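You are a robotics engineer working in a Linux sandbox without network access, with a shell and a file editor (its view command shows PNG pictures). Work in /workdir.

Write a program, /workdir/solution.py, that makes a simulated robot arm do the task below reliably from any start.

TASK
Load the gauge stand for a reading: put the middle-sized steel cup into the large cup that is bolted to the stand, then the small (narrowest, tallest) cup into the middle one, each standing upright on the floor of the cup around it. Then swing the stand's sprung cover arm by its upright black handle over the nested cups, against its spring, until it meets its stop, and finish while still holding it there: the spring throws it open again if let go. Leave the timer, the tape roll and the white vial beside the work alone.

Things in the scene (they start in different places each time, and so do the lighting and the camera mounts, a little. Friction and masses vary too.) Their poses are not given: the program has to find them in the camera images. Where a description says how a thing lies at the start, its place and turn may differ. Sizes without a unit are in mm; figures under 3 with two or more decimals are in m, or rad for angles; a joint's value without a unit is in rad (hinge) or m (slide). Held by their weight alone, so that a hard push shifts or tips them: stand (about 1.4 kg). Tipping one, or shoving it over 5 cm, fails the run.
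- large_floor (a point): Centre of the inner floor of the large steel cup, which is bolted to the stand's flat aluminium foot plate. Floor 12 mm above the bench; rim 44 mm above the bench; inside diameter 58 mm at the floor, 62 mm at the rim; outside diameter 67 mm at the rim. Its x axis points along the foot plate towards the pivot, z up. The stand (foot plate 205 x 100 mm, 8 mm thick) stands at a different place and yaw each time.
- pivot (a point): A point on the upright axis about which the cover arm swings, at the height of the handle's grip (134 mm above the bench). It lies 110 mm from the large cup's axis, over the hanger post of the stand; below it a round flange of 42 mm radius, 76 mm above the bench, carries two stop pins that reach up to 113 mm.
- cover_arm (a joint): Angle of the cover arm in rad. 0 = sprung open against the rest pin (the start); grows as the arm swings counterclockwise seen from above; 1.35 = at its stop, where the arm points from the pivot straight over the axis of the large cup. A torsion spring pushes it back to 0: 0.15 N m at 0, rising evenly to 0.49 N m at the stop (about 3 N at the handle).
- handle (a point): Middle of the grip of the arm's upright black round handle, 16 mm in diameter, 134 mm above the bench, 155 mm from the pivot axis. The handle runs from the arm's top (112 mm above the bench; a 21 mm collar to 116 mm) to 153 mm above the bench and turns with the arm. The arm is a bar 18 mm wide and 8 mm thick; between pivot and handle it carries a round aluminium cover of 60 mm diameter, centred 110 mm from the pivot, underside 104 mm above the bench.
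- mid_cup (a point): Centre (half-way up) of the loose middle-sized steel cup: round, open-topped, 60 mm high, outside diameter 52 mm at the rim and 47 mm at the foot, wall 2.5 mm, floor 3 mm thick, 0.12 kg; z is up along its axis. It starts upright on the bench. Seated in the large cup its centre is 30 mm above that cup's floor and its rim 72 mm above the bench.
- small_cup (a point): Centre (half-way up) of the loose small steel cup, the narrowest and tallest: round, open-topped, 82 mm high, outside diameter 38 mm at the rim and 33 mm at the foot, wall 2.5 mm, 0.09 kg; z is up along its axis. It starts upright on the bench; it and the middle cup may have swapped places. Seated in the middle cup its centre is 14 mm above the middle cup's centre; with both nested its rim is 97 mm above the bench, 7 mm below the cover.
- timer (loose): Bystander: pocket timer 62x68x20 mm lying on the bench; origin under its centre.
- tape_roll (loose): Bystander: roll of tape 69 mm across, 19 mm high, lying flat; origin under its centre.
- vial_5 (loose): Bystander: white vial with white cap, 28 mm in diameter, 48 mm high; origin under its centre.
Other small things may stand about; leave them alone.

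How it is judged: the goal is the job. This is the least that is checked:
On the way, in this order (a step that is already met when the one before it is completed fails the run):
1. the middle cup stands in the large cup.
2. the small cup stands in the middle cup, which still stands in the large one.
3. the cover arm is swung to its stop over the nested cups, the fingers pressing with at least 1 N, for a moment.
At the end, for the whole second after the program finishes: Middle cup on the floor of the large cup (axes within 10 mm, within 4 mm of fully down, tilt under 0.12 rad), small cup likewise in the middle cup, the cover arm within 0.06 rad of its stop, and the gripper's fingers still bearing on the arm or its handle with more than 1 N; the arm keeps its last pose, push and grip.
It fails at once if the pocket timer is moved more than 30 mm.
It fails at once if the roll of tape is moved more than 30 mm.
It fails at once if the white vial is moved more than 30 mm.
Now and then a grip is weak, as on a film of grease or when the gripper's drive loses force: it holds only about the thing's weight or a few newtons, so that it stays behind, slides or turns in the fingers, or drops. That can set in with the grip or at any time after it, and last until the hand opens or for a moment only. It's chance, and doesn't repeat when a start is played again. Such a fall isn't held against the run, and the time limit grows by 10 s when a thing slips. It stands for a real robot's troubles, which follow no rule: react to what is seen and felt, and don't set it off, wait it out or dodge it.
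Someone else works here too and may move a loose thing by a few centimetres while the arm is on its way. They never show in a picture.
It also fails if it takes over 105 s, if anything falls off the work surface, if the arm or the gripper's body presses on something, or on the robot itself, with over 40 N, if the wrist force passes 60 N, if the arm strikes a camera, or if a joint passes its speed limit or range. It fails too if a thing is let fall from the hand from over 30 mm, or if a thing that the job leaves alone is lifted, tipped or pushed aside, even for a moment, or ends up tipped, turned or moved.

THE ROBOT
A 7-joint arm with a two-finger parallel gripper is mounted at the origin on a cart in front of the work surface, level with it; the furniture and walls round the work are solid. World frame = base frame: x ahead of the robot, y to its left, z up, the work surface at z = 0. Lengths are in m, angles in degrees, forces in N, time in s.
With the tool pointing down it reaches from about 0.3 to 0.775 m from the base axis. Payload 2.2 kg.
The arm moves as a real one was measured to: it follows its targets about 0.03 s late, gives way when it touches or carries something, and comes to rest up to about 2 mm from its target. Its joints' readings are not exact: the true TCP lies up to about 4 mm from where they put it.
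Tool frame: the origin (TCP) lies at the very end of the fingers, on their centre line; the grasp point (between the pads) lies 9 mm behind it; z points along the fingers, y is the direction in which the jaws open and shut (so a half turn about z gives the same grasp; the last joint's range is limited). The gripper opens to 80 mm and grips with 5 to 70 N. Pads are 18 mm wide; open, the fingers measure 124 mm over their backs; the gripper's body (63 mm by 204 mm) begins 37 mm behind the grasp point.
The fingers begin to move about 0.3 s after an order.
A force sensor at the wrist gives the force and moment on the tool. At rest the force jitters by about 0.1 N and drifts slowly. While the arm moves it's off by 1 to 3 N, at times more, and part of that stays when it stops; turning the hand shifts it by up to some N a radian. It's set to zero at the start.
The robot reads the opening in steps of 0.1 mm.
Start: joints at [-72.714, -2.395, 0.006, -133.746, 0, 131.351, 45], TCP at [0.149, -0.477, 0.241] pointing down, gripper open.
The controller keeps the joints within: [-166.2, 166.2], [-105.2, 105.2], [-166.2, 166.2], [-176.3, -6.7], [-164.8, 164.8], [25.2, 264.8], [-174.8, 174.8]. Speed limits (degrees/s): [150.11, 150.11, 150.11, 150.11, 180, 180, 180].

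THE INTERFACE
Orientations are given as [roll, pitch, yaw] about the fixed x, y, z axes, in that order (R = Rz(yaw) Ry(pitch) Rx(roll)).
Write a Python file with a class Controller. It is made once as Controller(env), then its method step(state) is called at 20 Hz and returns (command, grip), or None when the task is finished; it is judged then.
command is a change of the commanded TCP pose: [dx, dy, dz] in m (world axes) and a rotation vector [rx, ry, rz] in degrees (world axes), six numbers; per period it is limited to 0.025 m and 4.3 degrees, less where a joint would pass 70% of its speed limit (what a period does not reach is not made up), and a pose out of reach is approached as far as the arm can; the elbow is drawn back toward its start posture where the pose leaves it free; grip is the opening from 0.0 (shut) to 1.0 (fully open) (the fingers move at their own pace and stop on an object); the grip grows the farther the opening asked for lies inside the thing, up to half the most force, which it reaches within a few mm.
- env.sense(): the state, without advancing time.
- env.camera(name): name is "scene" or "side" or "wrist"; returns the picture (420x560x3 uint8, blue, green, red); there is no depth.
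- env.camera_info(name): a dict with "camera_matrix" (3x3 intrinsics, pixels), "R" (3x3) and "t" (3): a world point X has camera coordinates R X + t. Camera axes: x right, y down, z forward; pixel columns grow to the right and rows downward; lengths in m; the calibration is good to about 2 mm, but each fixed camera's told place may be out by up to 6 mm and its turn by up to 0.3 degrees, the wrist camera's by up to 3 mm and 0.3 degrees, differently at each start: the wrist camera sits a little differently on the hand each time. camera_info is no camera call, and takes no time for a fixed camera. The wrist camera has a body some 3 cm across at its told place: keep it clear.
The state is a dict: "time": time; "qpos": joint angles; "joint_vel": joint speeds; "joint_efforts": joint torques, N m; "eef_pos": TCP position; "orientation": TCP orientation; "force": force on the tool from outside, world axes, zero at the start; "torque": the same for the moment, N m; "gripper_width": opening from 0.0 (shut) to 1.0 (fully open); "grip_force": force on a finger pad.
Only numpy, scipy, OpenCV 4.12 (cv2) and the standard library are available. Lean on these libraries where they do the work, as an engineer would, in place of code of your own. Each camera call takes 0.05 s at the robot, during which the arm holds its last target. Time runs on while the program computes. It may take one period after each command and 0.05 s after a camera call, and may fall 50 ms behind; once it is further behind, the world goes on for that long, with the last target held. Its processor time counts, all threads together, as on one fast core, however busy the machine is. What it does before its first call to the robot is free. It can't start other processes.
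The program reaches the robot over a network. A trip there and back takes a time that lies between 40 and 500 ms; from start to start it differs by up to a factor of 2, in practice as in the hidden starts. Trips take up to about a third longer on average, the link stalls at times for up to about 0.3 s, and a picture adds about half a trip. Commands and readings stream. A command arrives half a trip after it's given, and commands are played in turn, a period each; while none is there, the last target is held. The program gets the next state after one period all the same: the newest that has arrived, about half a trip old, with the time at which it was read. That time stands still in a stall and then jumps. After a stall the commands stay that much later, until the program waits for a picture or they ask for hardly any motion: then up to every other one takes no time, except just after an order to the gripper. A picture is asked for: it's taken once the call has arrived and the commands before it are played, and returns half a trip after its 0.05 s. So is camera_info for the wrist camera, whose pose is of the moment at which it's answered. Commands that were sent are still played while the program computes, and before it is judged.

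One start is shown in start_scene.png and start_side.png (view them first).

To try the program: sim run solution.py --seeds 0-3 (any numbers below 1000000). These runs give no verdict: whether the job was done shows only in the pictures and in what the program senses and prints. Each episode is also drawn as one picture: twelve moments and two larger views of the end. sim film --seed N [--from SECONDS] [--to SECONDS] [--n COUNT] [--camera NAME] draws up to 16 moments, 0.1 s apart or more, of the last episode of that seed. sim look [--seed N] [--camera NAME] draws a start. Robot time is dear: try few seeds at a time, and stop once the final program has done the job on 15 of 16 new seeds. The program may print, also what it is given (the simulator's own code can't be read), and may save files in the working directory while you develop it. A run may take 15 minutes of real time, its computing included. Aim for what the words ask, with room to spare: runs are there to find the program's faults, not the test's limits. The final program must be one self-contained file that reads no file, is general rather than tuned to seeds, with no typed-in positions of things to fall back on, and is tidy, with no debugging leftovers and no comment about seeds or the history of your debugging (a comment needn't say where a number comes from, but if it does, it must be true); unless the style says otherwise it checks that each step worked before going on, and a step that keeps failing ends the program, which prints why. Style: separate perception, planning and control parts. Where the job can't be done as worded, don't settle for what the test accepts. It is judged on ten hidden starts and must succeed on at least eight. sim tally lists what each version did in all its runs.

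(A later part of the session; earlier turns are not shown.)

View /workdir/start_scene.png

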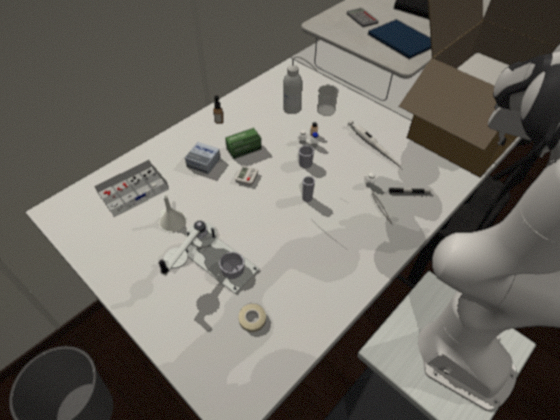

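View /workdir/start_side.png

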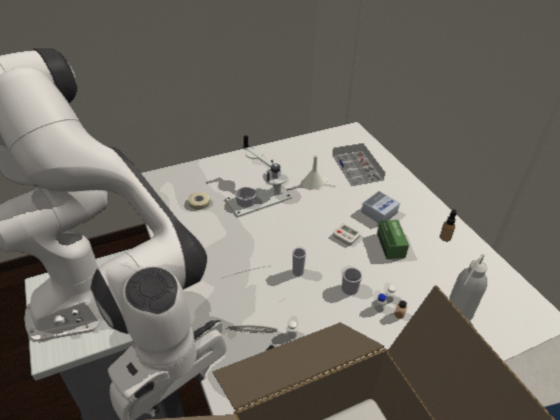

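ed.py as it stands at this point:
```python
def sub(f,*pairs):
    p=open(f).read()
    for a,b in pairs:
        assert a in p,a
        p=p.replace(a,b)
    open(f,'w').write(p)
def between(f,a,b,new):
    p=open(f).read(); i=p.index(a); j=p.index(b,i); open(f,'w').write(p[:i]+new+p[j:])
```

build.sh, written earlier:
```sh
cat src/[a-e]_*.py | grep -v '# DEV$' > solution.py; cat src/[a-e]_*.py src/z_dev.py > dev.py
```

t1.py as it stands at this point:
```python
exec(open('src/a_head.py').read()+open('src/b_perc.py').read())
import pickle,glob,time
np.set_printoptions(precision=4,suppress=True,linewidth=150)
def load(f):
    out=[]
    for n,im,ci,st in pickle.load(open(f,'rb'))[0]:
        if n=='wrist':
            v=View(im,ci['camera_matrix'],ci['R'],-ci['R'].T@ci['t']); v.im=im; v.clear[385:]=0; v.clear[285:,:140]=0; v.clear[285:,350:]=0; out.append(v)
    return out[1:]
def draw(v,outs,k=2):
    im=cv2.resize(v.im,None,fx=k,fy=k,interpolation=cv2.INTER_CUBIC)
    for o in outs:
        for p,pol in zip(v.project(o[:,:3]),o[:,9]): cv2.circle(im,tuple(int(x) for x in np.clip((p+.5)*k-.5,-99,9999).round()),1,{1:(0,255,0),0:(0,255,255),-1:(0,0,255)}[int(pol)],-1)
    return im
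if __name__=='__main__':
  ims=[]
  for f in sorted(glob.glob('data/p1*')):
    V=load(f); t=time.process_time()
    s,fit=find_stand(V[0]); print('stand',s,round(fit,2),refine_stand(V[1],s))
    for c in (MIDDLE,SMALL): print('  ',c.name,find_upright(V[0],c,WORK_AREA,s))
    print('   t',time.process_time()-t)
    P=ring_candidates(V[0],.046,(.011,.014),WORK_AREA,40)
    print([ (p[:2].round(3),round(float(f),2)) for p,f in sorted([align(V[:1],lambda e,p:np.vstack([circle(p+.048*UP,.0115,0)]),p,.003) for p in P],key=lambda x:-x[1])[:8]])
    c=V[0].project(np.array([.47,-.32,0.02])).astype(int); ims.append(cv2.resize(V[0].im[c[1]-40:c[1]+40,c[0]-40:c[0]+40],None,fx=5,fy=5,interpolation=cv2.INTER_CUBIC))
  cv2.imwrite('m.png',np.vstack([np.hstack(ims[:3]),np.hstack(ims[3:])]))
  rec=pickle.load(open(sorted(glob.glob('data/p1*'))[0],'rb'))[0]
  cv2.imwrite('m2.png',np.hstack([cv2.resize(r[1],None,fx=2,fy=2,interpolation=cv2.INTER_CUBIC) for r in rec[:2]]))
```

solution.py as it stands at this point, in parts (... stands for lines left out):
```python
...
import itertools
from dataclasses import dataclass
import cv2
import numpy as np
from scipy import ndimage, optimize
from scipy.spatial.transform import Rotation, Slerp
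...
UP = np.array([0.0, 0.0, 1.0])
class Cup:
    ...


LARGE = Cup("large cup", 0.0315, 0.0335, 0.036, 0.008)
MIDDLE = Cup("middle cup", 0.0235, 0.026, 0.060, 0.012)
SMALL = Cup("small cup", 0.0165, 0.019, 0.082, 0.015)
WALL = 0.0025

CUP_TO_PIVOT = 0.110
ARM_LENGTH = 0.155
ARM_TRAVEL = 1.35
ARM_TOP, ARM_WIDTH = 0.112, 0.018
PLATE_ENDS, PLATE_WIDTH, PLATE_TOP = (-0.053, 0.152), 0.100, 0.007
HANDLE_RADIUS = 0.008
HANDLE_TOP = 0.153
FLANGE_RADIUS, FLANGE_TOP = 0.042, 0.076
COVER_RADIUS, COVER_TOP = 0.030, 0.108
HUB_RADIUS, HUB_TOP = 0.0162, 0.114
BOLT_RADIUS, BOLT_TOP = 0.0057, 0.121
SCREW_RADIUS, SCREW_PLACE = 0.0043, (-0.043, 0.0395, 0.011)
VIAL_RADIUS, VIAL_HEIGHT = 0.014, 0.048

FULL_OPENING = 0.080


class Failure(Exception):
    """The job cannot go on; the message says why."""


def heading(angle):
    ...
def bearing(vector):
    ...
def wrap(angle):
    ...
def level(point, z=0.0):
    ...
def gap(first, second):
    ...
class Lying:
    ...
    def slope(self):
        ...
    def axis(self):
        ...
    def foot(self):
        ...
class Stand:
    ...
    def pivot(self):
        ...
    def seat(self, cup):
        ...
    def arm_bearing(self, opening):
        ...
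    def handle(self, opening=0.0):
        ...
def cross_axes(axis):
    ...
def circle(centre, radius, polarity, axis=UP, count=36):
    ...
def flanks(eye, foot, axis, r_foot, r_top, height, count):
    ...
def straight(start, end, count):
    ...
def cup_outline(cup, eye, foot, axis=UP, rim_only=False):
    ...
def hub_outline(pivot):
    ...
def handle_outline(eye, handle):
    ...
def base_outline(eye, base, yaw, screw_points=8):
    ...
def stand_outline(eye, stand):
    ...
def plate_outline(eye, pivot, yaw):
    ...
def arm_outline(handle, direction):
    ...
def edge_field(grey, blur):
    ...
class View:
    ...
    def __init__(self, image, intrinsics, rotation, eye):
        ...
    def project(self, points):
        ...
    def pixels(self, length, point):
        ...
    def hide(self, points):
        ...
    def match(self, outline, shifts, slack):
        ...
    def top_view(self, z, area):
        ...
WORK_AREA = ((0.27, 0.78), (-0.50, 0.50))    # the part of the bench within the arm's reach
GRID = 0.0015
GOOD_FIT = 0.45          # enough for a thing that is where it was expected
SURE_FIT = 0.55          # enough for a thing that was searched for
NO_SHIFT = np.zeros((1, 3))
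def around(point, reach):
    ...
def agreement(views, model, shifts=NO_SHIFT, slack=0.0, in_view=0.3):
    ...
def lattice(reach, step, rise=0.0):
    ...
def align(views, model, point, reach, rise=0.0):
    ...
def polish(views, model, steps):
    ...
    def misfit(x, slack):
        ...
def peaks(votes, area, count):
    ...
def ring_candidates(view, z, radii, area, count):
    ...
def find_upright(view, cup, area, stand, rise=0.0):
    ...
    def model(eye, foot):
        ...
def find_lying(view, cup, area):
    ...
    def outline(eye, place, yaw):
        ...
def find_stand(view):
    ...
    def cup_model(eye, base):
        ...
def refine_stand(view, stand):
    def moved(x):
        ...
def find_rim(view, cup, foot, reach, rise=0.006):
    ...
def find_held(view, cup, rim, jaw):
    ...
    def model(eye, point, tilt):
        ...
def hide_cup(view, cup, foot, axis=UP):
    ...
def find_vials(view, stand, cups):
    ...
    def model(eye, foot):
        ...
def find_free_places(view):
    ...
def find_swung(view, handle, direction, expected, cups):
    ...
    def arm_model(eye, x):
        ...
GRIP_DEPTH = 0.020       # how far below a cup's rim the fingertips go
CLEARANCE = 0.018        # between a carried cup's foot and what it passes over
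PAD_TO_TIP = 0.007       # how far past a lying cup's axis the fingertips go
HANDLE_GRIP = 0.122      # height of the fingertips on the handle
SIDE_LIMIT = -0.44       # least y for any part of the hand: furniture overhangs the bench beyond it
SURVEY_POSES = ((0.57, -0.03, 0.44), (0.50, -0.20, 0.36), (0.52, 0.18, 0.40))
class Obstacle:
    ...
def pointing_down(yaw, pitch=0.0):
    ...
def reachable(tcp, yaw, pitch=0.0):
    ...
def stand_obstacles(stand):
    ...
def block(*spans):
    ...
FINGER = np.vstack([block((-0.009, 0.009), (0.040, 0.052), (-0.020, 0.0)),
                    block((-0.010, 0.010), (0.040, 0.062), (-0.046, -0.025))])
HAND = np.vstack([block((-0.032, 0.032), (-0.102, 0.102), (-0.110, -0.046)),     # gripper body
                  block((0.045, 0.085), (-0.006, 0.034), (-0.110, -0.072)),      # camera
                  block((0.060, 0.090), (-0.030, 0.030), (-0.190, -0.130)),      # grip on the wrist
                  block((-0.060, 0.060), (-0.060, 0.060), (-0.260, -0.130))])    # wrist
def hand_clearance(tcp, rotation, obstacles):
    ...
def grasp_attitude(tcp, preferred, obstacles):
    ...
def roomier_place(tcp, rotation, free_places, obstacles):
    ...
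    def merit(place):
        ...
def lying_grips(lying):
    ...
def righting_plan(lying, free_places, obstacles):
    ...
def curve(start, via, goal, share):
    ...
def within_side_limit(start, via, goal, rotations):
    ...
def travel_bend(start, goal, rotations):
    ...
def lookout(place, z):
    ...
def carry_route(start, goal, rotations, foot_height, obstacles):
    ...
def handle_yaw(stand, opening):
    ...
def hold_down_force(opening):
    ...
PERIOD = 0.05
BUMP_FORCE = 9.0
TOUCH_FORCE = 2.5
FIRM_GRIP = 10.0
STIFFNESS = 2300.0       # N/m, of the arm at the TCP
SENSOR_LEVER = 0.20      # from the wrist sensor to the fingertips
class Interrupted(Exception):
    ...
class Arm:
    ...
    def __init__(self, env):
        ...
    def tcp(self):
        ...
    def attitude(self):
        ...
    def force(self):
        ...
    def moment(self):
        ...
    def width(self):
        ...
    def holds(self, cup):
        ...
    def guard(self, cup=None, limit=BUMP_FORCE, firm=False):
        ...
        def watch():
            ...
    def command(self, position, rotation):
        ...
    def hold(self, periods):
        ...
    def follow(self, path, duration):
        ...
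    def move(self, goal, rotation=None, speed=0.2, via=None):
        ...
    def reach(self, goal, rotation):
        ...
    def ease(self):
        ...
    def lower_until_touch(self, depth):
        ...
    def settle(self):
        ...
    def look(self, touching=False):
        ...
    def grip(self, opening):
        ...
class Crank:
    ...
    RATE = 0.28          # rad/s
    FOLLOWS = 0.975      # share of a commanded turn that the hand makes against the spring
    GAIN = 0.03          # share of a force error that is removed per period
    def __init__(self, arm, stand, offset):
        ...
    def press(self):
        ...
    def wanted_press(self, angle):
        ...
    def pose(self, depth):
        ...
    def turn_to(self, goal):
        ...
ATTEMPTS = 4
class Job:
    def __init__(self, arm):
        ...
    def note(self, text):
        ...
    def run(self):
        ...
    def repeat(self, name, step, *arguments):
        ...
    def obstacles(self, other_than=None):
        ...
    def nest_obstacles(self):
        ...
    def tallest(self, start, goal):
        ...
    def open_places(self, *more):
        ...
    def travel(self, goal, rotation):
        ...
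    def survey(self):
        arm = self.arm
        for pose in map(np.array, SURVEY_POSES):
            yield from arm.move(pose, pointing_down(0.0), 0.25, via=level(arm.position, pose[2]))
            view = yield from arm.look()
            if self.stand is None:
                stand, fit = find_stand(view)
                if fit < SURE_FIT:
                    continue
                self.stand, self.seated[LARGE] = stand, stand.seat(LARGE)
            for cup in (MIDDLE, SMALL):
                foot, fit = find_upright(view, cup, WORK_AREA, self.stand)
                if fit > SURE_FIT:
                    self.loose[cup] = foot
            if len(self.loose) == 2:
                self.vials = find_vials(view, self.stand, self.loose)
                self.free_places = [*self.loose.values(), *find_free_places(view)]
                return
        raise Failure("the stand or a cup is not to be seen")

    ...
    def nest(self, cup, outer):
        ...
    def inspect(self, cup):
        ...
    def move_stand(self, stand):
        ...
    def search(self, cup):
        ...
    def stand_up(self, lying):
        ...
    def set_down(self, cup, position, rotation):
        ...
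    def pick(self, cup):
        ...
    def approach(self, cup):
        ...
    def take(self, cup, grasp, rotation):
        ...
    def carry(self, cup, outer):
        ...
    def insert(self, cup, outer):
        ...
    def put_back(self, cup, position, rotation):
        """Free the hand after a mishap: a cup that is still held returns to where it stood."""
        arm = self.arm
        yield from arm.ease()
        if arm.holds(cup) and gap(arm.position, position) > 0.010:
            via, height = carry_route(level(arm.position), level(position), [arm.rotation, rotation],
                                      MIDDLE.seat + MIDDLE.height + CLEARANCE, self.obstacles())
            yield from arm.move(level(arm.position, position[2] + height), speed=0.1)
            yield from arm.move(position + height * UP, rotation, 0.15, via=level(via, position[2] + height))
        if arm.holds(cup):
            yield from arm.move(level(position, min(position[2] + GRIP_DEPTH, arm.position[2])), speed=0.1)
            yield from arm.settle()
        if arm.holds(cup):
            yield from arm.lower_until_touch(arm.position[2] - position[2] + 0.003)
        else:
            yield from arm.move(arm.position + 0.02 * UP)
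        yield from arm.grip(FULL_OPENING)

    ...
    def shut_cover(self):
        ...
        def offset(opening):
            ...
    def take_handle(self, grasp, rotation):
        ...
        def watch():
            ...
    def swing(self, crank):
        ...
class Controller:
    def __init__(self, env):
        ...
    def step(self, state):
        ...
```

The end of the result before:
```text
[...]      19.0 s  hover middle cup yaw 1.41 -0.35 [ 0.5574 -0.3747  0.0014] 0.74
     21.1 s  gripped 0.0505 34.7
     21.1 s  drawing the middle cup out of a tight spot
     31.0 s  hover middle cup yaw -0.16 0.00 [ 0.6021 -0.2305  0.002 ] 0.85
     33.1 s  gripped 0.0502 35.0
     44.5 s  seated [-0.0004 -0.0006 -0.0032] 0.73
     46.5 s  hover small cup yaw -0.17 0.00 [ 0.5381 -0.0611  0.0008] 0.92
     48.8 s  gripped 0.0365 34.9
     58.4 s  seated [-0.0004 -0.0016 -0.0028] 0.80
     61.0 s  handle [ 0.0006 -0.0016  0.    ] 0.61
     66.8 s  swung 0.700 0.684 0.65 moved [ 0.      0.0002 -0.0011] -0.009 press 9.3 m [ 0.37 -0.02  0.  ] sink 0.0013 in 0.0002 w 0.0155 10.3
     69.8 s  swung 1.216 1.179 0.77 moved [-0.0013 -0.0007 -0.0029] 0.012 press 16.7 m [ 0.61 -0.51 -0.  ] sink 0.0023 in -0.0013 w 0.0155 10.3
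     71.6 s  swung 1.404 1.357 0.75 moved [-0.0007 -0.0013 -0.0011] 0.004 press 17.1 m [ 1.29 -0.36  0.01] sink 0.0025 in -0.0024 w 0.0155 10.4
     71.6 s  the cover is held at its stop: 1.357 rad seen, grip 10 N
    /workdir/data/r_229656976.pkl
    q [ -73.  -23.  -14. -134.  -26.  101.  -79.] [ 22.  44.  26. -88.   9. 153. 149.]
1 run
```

```bash
cd /workdir; python3 -c "
exec(open('lib.py').read())
V,L=load('data/r_229656976.pkl')
for s,p,o in L:
    if 8.9<s['time']<11.2 or (11.2<s['time']<13 and int(s['time']*20)%5==0): print(round(s['time'],2),s['eef_pos'],p[2].round(4),s['force'].round(1),round(s['gripper_width']*80,1),round(s['grip_force'],1))
print()
for f in sorted(glob.glob('data/r_*')):
    V,L=load(f); G=[round(s['grip_force']) for s,p,o in L if 0.02<o<0.04 and abs(s['gripper_width']*.08-o-.013)<.003]
    if G: print(f,len(G),sum(g<25 for g in G),end='; ')
"
```

```text
8.97 [ 0.5585 -0.373   0.0407] 0.042 [-2.9 -1.4 -0.2] 58.7 0.0
9.02 [ 0.5585 -0.373   0.0407] 0.042 [-2.3 -0.9  0.2] 53.7 0.7
9.07 [ 0.5586 -0.373   0.0408] 0.042 [-2.9 -1.1 -1.1] 50.8 35.0
9.12 [ 0.5585 -0.373   0.0408] 0.042 [-2.7 -1.2 -0.9] 50.8 35.0
9.16 [ 0.5585 -0.373   0.0408] 0.042 [-2.8 -1.  -0.7] 50.8 35.0
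9.22 [ 0.5585 -0.373   0.0407] 0.0426 [-2.9 -1.1 -0.1] 50.8 35.0
9.26 [ 0.5585 -0.373   0.0407] 0.0444 [-2.8 -1.3 -1.4] 51.2 14.7
9.32 [ 0.5585 -0.373   0.0407] 0.0444 [-3.2 -1.2 -0.9] 51.5 6.6
9.34 [ 0.5584 -0.373   0.0407] 0.0444 [-3.  -1.2 -0.8] 51.5 6.3
9.43 [ 0.5584 -0.373   0.0406] 0.0444 [-3.1 -1.3 -0.6] 51.5 6.1
9.46 [ 0.5584 -0.373   0.0407] 0.0442 [-3.  -1.3 -1. ] 51.5 6.1
9.72 [ 0.559  -0.3734  0.0432] 0.0438 [-3.2 -1.3 -0.3] 49.8 6.1
9.77 [ 0.5589 -0.3734  0.0432] 0.0434 [-3.1 -1.2 -0.3] 49.8 6.1
9.79 [ 0.5589 -0.3734  0.0432] 0.0432 [-3.  -1.3 -0.5] 49.8 6.1
9.87 [ 0.5589 -0.3734  0.0432] 0.0432 [-3.  -1.2 -0.4] 49.8 6.1
9.91 [ 0.5589 -0.3734  0.0432] 0.0432 [-2.9 -1.  -0.3] 49.8 6.1
9.94 [ 0.5589 -0.3734  0.0432] 0.0432 [-3.  -0.9 -0.3] 49.8 6.1
10.0 [ 0.5589 -0.3734  0.0431] 0.0432 [-2.9 -0.8  0.2] 49.8 6.1
10.07 [ 0.5588 -0.3734  0.043 ] 0.0432 [-2.6 -1.2  0.2] 49.8 6.1
10.12 [ 0.5588 -0.3734  0.043 ] 0.0432 [-2.8 -1.2  0.2] 49.8 6.1
10.16 [ 0.5588 -0.3734  0.043 ] 0.0432 [-2.8 -1.2  0.1] 49.8 6.1
10.22 [ 0.5588 -0.3734  0.043 ] 0.043 [-3.  -1.2  0. ] 49.8 6.1
10.47 [ 0.5588 -0.3734  0.043 ] 0.0427 [-2.9 -1.3 -0.1] 49.8 6.1
10.52 [ 0.5588 -0.3734  0.043 ] 0.0425 [-2.8 -1.3  0.2] 49.8 6.1
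10.57 [ 0.5588 -0.3734  0.0429] 0.0422 [-2.7 -1.2  0.1] 49.8 6.1
10.61 [ 0.5588 -0.3734  0.043 ] 0.042 [-2.7 -1.2  0.2] 49.8 6.1
10.67 [ 0.5588 -0.3733  0.0429] 0.0417 [-2.6 -1.2  0.2] 49.8 6.1
10.71 [ 0.5588 -0.3733  0.0428] 0.0415 [-3.  -1.2  0.3] 49.8 6.1
10.77 [ 0.5587 -0.3732  0.0426] 0.0412 [-2.7 -1.3  0.3] 49.8 6.1
10.82 [ 0.5586 -0.3731  0.0423] 0.041 [-2.9 -1.   0.2] 49.8 6.1
10.87 [ 0.5586 -0.373   0.042 ] 0.0407 [-2.7 -1.2  0.2] 49.8 6.1
10.92 [ 0.5585 -0.3729  0.0417] 0.0405 [-2.5 -1.   0.1] 49.7 6.1
10.97 [ 0.5584 -0.3728  0.0414] 0.0402 [-2.5 -1.   0.1] 49.7 6.1
11.01 [ 0.5583 -0.3728  0.0413] 0.04 [-2.4 -1.   0.2] 49.7 6.1
11.07 [ 0.5583 -0.3727  0.0411] 0.0397 [-2.5 -0.8  0.2] 49.7 6.1
11.1 [ 0.5583 -0.3727  0.0409] 0.0395 [-2.5 -0.9  0.1] 49.7 6.1
11.18 [ 0.5582 -0.3727  0.0406] 0.0392 [-2.5 -0.9  0.3] 49.7 6.1
11.25 [ 0.5582 -0.3727  0.0401] 0.039 [-2.8 -1.   0.2] 49.6 6.1
12.0 [ 0.5581 -0.3726  0.0387] 0.039 [-2.3 -1.3  0.1] 49.5 6.1
12.04 [ 0.5581 -0.3726  0.0387] 0.039 [-2.3 -1.3 -0.1] 49.5 6.1
12.27 [ 0.5581 -0.3726  0.0387] 0.039 [-2.2 -1.4 -0. ] 49.5 6.1
12.78 [ 0.558  -0.3727  0.0387] 0.039 [-2.7 -1.1  0. ] 79.9 0.0

data/r_224686938.pkl 118 0; data/r_225433221.pkl 247 2; data/r_225440385.pkl 245 2; data/r_225440944.pkl 280 2; data/r_225442037.pkl 288 2; data/r_225631175.pkl 289 2; data/r_225992468.pkl 238 2; data/r_226010960.pkl 287 2; data/r_226015093.pkl 262 1; data/r_226016877.pkl 267 2; data/r_226090319.pkl 329 2; data/r_226101414.pkl 229 2; data/r_226491759.pkl 559 9; data/r_226757287.pkl 577 10; data/r_226967530.pkl 478 10; data/r_227196358.pkl 538 7; data/r_227464638.pkl 464 121; data/r_227754077.pkl 567 14; data/r_229452574.pkl 358 0; data/r_229656976.pkl 406 39;
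```

```bash
cd /workdir; python3 - <<'E'
from ed import *
sub('src/e_job.py',("            yield from arm.lower_until_touch(arm.position[2] - position[2] + 0.003)\n","            yield from arm.lower_until_touch(arm.position[2] - position[2] + 0.003)\n            self.loose[cup] = level(position)\n"),
("            if len(self.loose) == 2:","            if len(self.loose) == 2:"))
sub('src/a_head.py',("CUP_TO_PIVOT = 0.110","# The stand. Heights are above the bench; sizes not in its description were measured in pictures.\nCUP_TO_PIVOT = 0.110"),
("VIAL_RADIUS, VIAL_HEIGHT = 0.014, 0.048\n\nFULL","\nVIAL_RADIUS, VIAL_HEIGHT = 0.014, 0.048\nFULL"))
E
sh build.sh; awk 'length>118{print FILENAME": "FNR}' solution.py; grep -n -i -e 'seed' -e DEV -e 'open(' solution.py; python3 - <<'E'
import ast,re
s=open('/workdir/solution.py').read(); t=ast.parse(s)
names={n.name for n in ast.walk(t) if isinstance(n,(ast.FunctionDef,ast.ClassDef))}|set(re.findall(r'\b[A-Z][A-Z_]{2,}\b',s))
print([n for n in names if len(re.findall(r'\b'+n+r'\b',s))<2], len(s.splitlines()))
E
sim run solution.py --seeds 100-103
```

```text
['Controller', 'INTER_NEAREST', 'BORDER_REPLICATE', 'TCP', 'WARP_INVERSE_MAP'] 1338
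seed 100: ran (53.07 s, 1.62 s of it while the program computed)
  peaks (forces smoothed over 0.04 s; joint_speed as a share of its limit): {'wrist_N': 17.91, 'joint_speed': 0.44}
  printed:
     12.2 s  middle cup: the grip is weak
     24.4 s  the middle cup stands in the large cup
     38.7 s  the small cup stands in the middle cup
     51.6 s  the cover is held at its stop: 1.349 rad seen, grip 10 N
seed 101: ran (48.59 s, 1.93 s of it while the program computed)
  peaks (forces smoothed over 0.04 s; joint_speed as a share of its limit): {'wrist_N': 18.01, 'joint_speed': 0.44}
  printed:
     19.4 s  the middle cup stands in the large cup
     34.8 s  the small cup stands in the middle cup
     47.1 s  the cover is held at its stop: 1.357 rad seen, grip 10 N
seed 102: ran (48.43 s, 1.52 s of it while the program computed)
  peaks (forces smoothed over 0.04 s; joint_speed as a share of its limit): {'wrist_N': 18.59, 'joint_speed': 0.45}; upsets: ['cup_mid was moved 26 mm at 5.2 s']
  printed:
     19.7 s  the middle cup stands in the large cup
     34.3 s  the small cup stands in the middle cup
     46.9 s  the cover is held at its stop: 1.346 rad seen, grip 10 N
seed 103: ran (48.58 s, 1.67 s of it while the program computed)
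  peaks (forces smoothed over 0.04 s; joint_speed as a share of its limit): {'wrist_N': 18.33, 'joint_speed': 0.47}; upsets: ['cup_mid was moved 18 mm at 5.2 s']
  printed:
     20.2 s  the middle cup stands in the large cup
     34.3 s  the small cup stands in the middle cup
     47.0 s  the cover is held at its stop: 1.347 rad seen, grip 10 N
seed 100 drawn, picture: /workdir/pics/film_35_100.png
seed 101 drawn, picture: /workdir/pics/film_35_101.png
seed 102 drawn, picture: /workdir/pics/film_35_102.png
seed 103 drawn, picture: /workdir/pics/film_35_103.png
4 run
```

View /workdir/pics/film_35_100.png

```bash
cd /workdir; sim run solution.py --seeds 104-107 | grep -v drawn; sim run solution.py --seeds 108-111 | grep -v drawn
```

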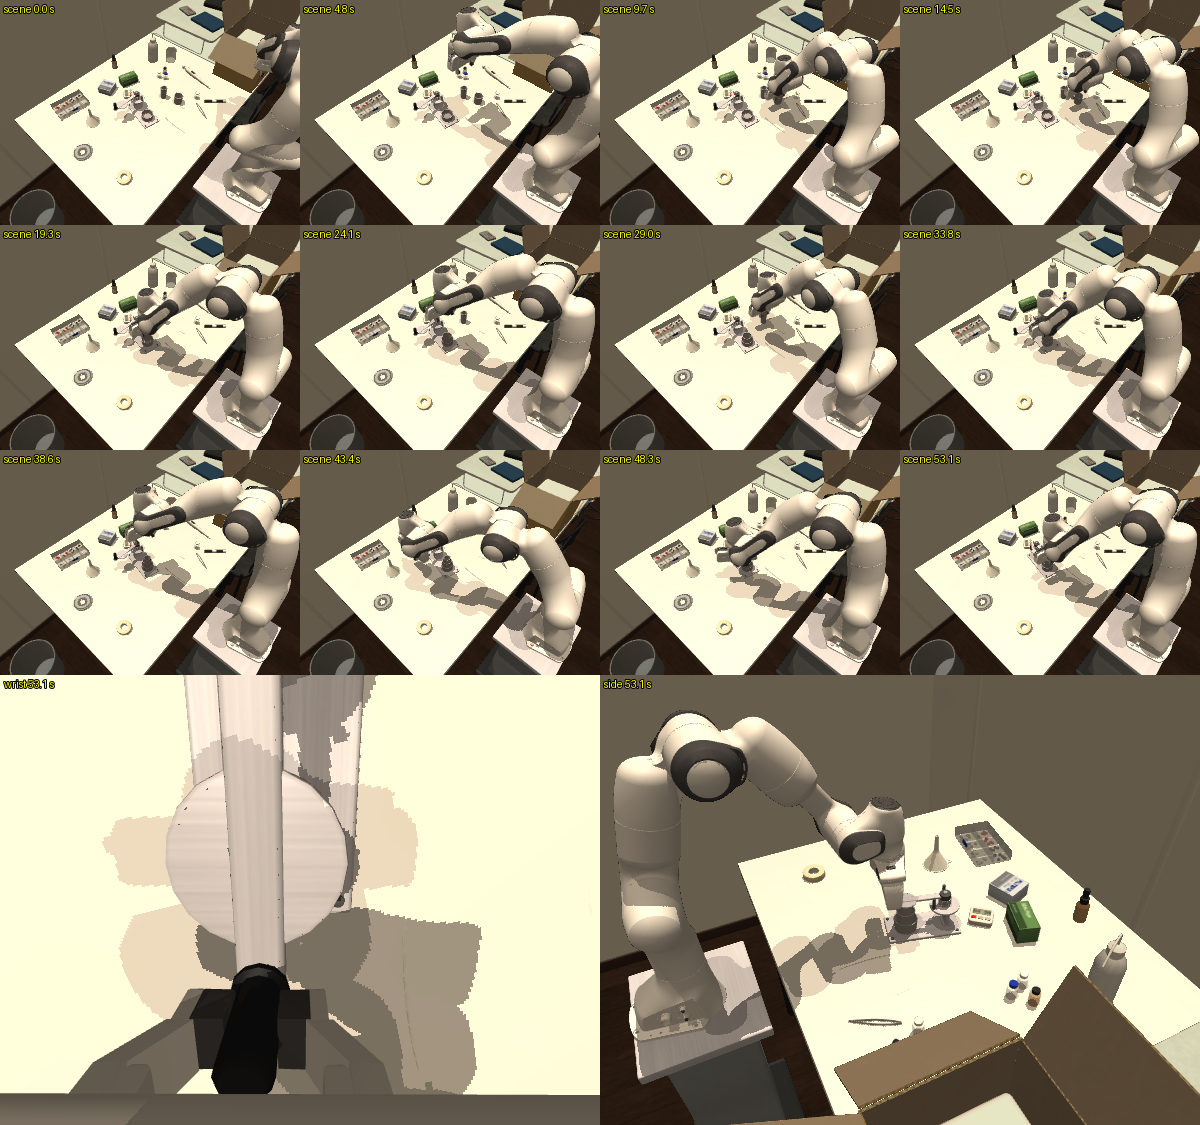

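```text
seed 104: ran (46.19 s, 1.63 s of it while the program computed)
  peaks (forces smoothed over 0.04 s; joint_speed as a share of its limit): {'wrist_N': 18.17, 'joint_speed': 0.42}
  printed:
     16.3 s  the middle cup stands in the large cup
     32.4 s  the small cup stands in the middle cup
     44.6 s  the cover is held at its stop: 1.355 rad seen, grip 10 N
seed 105: ran (50.24 s, 1.58 s of it while the program computed)
  peaks (forces smoothed over 0.04 s; joint_speed as a share of its limit): {'wrist_N': 17.9, 'joint_speed': 0.45}; upsets: ['cup_mid was moved 29 mm at 5.2 s']
  printed:
     20.9 s  the middle cup stands in the large cup
     35.7 s  the small cup stands in the middle cup
     48.7 s  the cover is held at its stop: 1.351 rad seen, grip 10 N
seed 106: ran (49.2 s, 1.87 s of it while the program computed)
  peaks (forces smoothed over 0.04 s; joint_speed as a share of its limit): {'wrist_N': 18.33, 'joint_speed': 0.44}
  printed:
     18.8 s  the middle cup stands in the large cup
     34.3 s  the small cup stands in the middle cup
     47.5 s  the cover is held at its stop: 1.355 rad seen, grip 10 N
seed 107: ran (49.48 s, 1.9 s of it while the program computed)
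  peaks (forces smoothed over 0.04 s; joint_speed as a share of its limit): {'wrist_N': 18.93, 'joint_speed': 0.47}
  printed:
     19.4 s  the middle cup stands in the large cup
     34.9 s  the small cup stands in the middle cup
     47.9 s  the cover is held at its stop: 1.351 rad seen, grip 10 N
4 run
seed 108: ran (48.54 s, 1.54 s of it while the program computed)
  peaks (forces smoothed over 0.04 s; joint_speed as a share of its limit): {'wrist_N': 19.28, 'joint_speed': 0.48}; upsets: ['cup_mid was moved 27 mm at 5.0 s']
  printed:
     20.2 s  the middle cup stands in the large cup
     34.5 s  the small cup stands in the middle cup
     47.0 s  the cover is held at its stop: 1.348 rad seen, grip 10 N
seed 109: ran (48.67 s, 1.76 s of it while the program computed)
  peaks (forces smoothed over 0.04 s; joint_speed as a share of its limit): {'wrist_N': 19.24, 'joint_speed': 0.47}
  printed:
     17.4 s  the middle cup stands in the large cup
     34.0 s  the small cup stands in the middle cup
     47.1 s  the cover is held at its stop: 1.362 rad seen, grip 10 N
seed 110: ran (45.65 s, 1.66 s of it while the program computed)
  peaks (forces smoothed over 0.04 s; joint_speed as a share of its limit): {'wrist_N': 19.15, 'joint_speed': 0.47}
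  printed:
     17.0 s  the middle cup stands in the large cup
     31.8 s  the small cup stands in the middle cup
     44.1 s  the cover is held at its stop: 1.350 rad seen, grip 10 N
seed 111: ran (47.31 s, 1.77 s of it while the program computed)
  peaks (forces smoothed over 0.04 s; joint_speed as a share of its limit): {'wrist_N': 17.73, 'joint_speed': 0.54}
  printed:
     17.7 s  the middle cup stands in the large cup
     33.8 s  the small cup stands in the middle cup
     45.8 s  the cover is held at its stop: 1.350 rad seen, grip 10 N
4 run
```

```bash
cd /workdir; sim run solution.py --seeds 112-115 | grep -v drawn; sim tally | tail -12; python3 -c "
import cv2,numpy as np,glob
ims=[]
for s in range(100,116):
    im=cv2.imread(sorted(glob.glob(f'pics/film_*_{s}.png'))[-1])
    a=cv2.resize(im[675:1000,100:450],(280,260)); b=cv2.resize(im[810:1050,780:1060],(304,260),interpolation=cv2.INTER_CUBIC)
    t=np.hstack([a,b]); cv2.putText(t,str(s),(5,20),0,.7,(0,0,255),2); ims.append(t)
cv2.imwrite('m.png',np.vstack([np.hstack(ims[i:i+4]) for i in range(0,16,4)]))"
```

View /workdir/m.png

```text
seed 112: ran (47.62 s, 1.76 s of it while the program computed)
  peaks (forces smoothed over 0.04 s; joint_speed as a share of its limit): {'wrist_N': 18.84, 'joint_speed': 0.44}
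  printed:
     18.0 s  the middle cup stands in the large cup
     34.0 s  the small cup stands in the middle cup
     46.1 s  the cover is held at its stop: 1.354 rad seen, grip 10 N
seed 113: ran (44.58 s, 1.93 s of it while the program computed)
  peaks (forces smoothed over 0.04 s; joint_speed as a share of its limit): {'wrist_N': 18.67, 'joint_speed': 0.46}
  printed:
     16.7 s  the middle cup stands in the large cup
     30.5 s  the small cup stands in the middle cup
     43.0 s  the cover is held at its stop: 1.349 rad seen, grip 10 N
seed 114: ran (44.76 s, 1.96 s of it while the program computed)
  peaks (forces smoothed over 0.04 s; joint_speed as a share of its limit): {'wrist_N': 18.53, 'joint_speed': 0.54}
  printed:
     14.8 s  the middle cup stands in the large cup
     30.9 s  the small cup stands in the middle cup
     43.2 s  the cover is held at its stop: 1.362 rad seen, grip 12 N
seed 115: ran (49.66 s, 1.48 s of it while the program computed)
  peaks (forces smoothed over 0.04 s; joint_speed as a share of its limit): {'wrist_N': 19.46, 'joint_speed': 0.45}
  printed:
     20.1 s  the middle cup stands in the large cup
     35.5 s  the small cup stands in the middle cup
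     48.1 s  the cover is held at its stop: 1.350 rad seen, grip 13 N
4 run
version 6, dev.py: 4 runs, on seeds 3-6; peak wrist force 10 N, highest fall 0 mm, largest shift of a thing to be left alone 0 mm
version 7, dev.py: 1 runs, on seeds 7; peak wrist force 18 N, highest fall 0 mm, largest shift of a thing to be left alone 0 mm
version 8, dev.py: 6 runs, on seeds 8-13; peak wrist force 19 N, highest fall 0 mm, largest shift of a thing to be left alone 0 mm
version 9, e1.py: 1 runs, on seeds 11; peak wrist force 19 N, highest fall 47 mm, largest shift of a thing to be left alone 0 mm
version 10, e1.py: 1 runs, on seeds 14; peak wrist force 19 N, highest fall 54 mm, largest shift of a thing to be left alone 0 mm
version 11, e2.py: 1 runs, on seeds 15; peak wrist force 19 N, highest fall 54 mm, largest shift of a thing to be left alone 0 mm
version 12, e3.py: 1 runs, on seeds 16; peak wrist force 19 N, highest fall 7 mm, largest shift of a thing to be left alone 0 mm
version 13, e1.py: 1 runs, on seeds 17; peak wrist force 19 N, highest fall 18 mm, largest shift of a thing to be left alone 0 mm
version 14, e3.py: 1 runs, on seeds 18; peak wrist force 9 N, highest fall 9 mm, largest shift of a thing to be left alone 0 mm
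version 15, e3.py: 1 runs, on seeds 18; peak wrist force 45 N, highest fall 9 mm, largest shift of a thing to be left alone 0 mm
version 16, dev.py: 2 runs, on seeds 7,18; peak wrist force 19 N, highest fall 0 mm, largest shift of a thing to be left alone 0 mm
version 17, solution.py as it stands: 16 runs, on seeds 100-115; peak wrist force 20 N, highest fall 0 mm, largest shift of a thing to be left alone 0 mm
```

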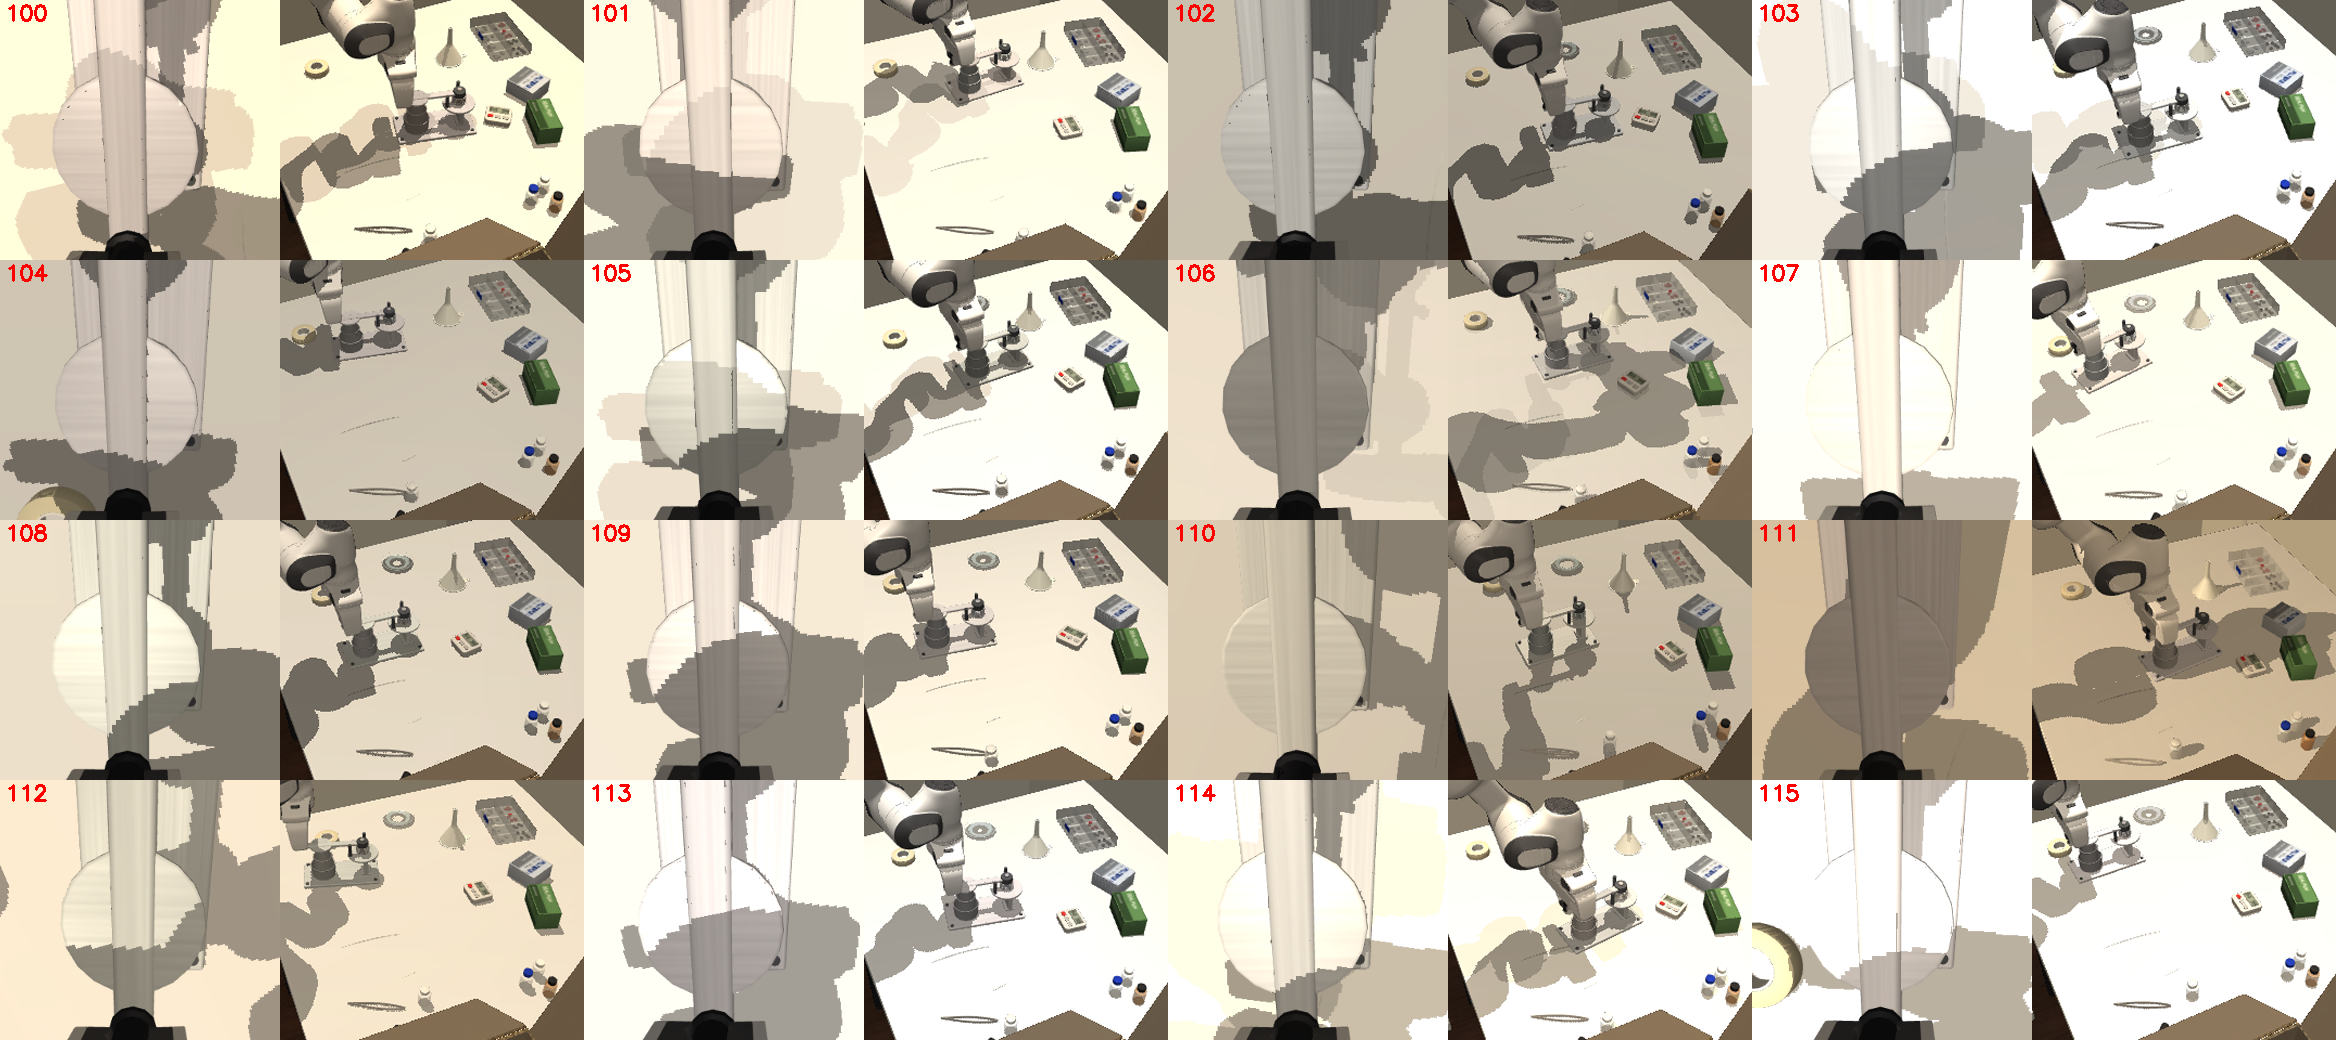

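```bash
cd /workdir; cat > t12.py <<'E'
exec(open('lib.py').read())
V,L=load('data/r_227196358.pkl')
class Env:
    def __init__(s): s.p=np.array([.46,.08,.12]); s.R=pointing_down(0); s.t=0; s.w=1
    def sense(s): return dict(time=s.t,eef_pos=s.p,orientation=s.R.as_euler('xyz',degrees=True),force=np.zeros(3),torque=np.zeros(3),gripper_width=s.w,grip_force=35)
    def camera_info(s,n): return dict(camera_matrix=np.array([[300,0,283],[0,300,210],[0,0,1.]]),R=s.R.inv().as_matrix(),t=-s.R.inv().apply(s.p))
    def camera(s,n): return V[0].im
s,_=find_stand(V[0]); free=find_free_places(V[0])
for place,yaw in (([.5,-.1,0],1.),([.40,-.02,0],3.1),([.55,-.25,0],0.)):
    e=Env(); job=Job(Arm(e)); job.stand=s; job.seated={LARGE:s.seat(LARGE)}; job.free_places=free
    cur=[Lying(MIDDLE,np.array(place),yaw)]; find_lying=lambda *a:(cur[0],1.)
    _rp=globals().setdefault('_rp',righting_plan)
    def righting_plan(l,*a):
        g,r,up=_rp(l,*a); Q=r[1]*g[1].inv(); cur[0]=Lying(MIDDLE,level(r[0]+Q.apply(l.place-g[0])),bearing(Q.apply(l.axis))); return g,r,up
    m=np.zeros(2)
    for c,g in job.stand_up(cur[0]):
        e.p=e.p+c[:3]; e.R=Rotation.from_rotvec(c[3:],degrees=True)*e.R; e.t+=.05; e.w=max(g,.051/.08); job.arm.state=e.sense()
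        m=np.maximum(m,[np.linalg.norm(c[:3]),np.linalg.norm(c[3:])])
    print(round(e.t,1),job.loose[MIDDLE],m)
E
python3 t12.py; mkdir -p dev_files; mv t*.py e[123].py *_tail.py probe*.py lib.py ed.py dev.py build.sh src data m.png m2.png dev_files/; rm -rf __pycache__; ls; sim tally | tail -1
```

```text
  0.0 s  the middle cup has fallen over
14.9 [ 0.5 -0.1  0. ] [0.0148 3.0614]
  0.0 s  the middle cup has fallen over
29.5 [ 0.3994 -0.0339  0.    ] [0.0133 3.5385]
  0.0 s  the middle cup has fallen over
14.7 [ 0.55 -0.25  0.  ] [0.019  2.4563]
dev_files
pics
solution.py
start_scene.png
start_side.png
version 17, solution.py as it stands: 16 runs, on seeds 100-115; peak wrist force 20 N, highest fall 0 mm, largest shift of a thing to be left alone 0 mm
```

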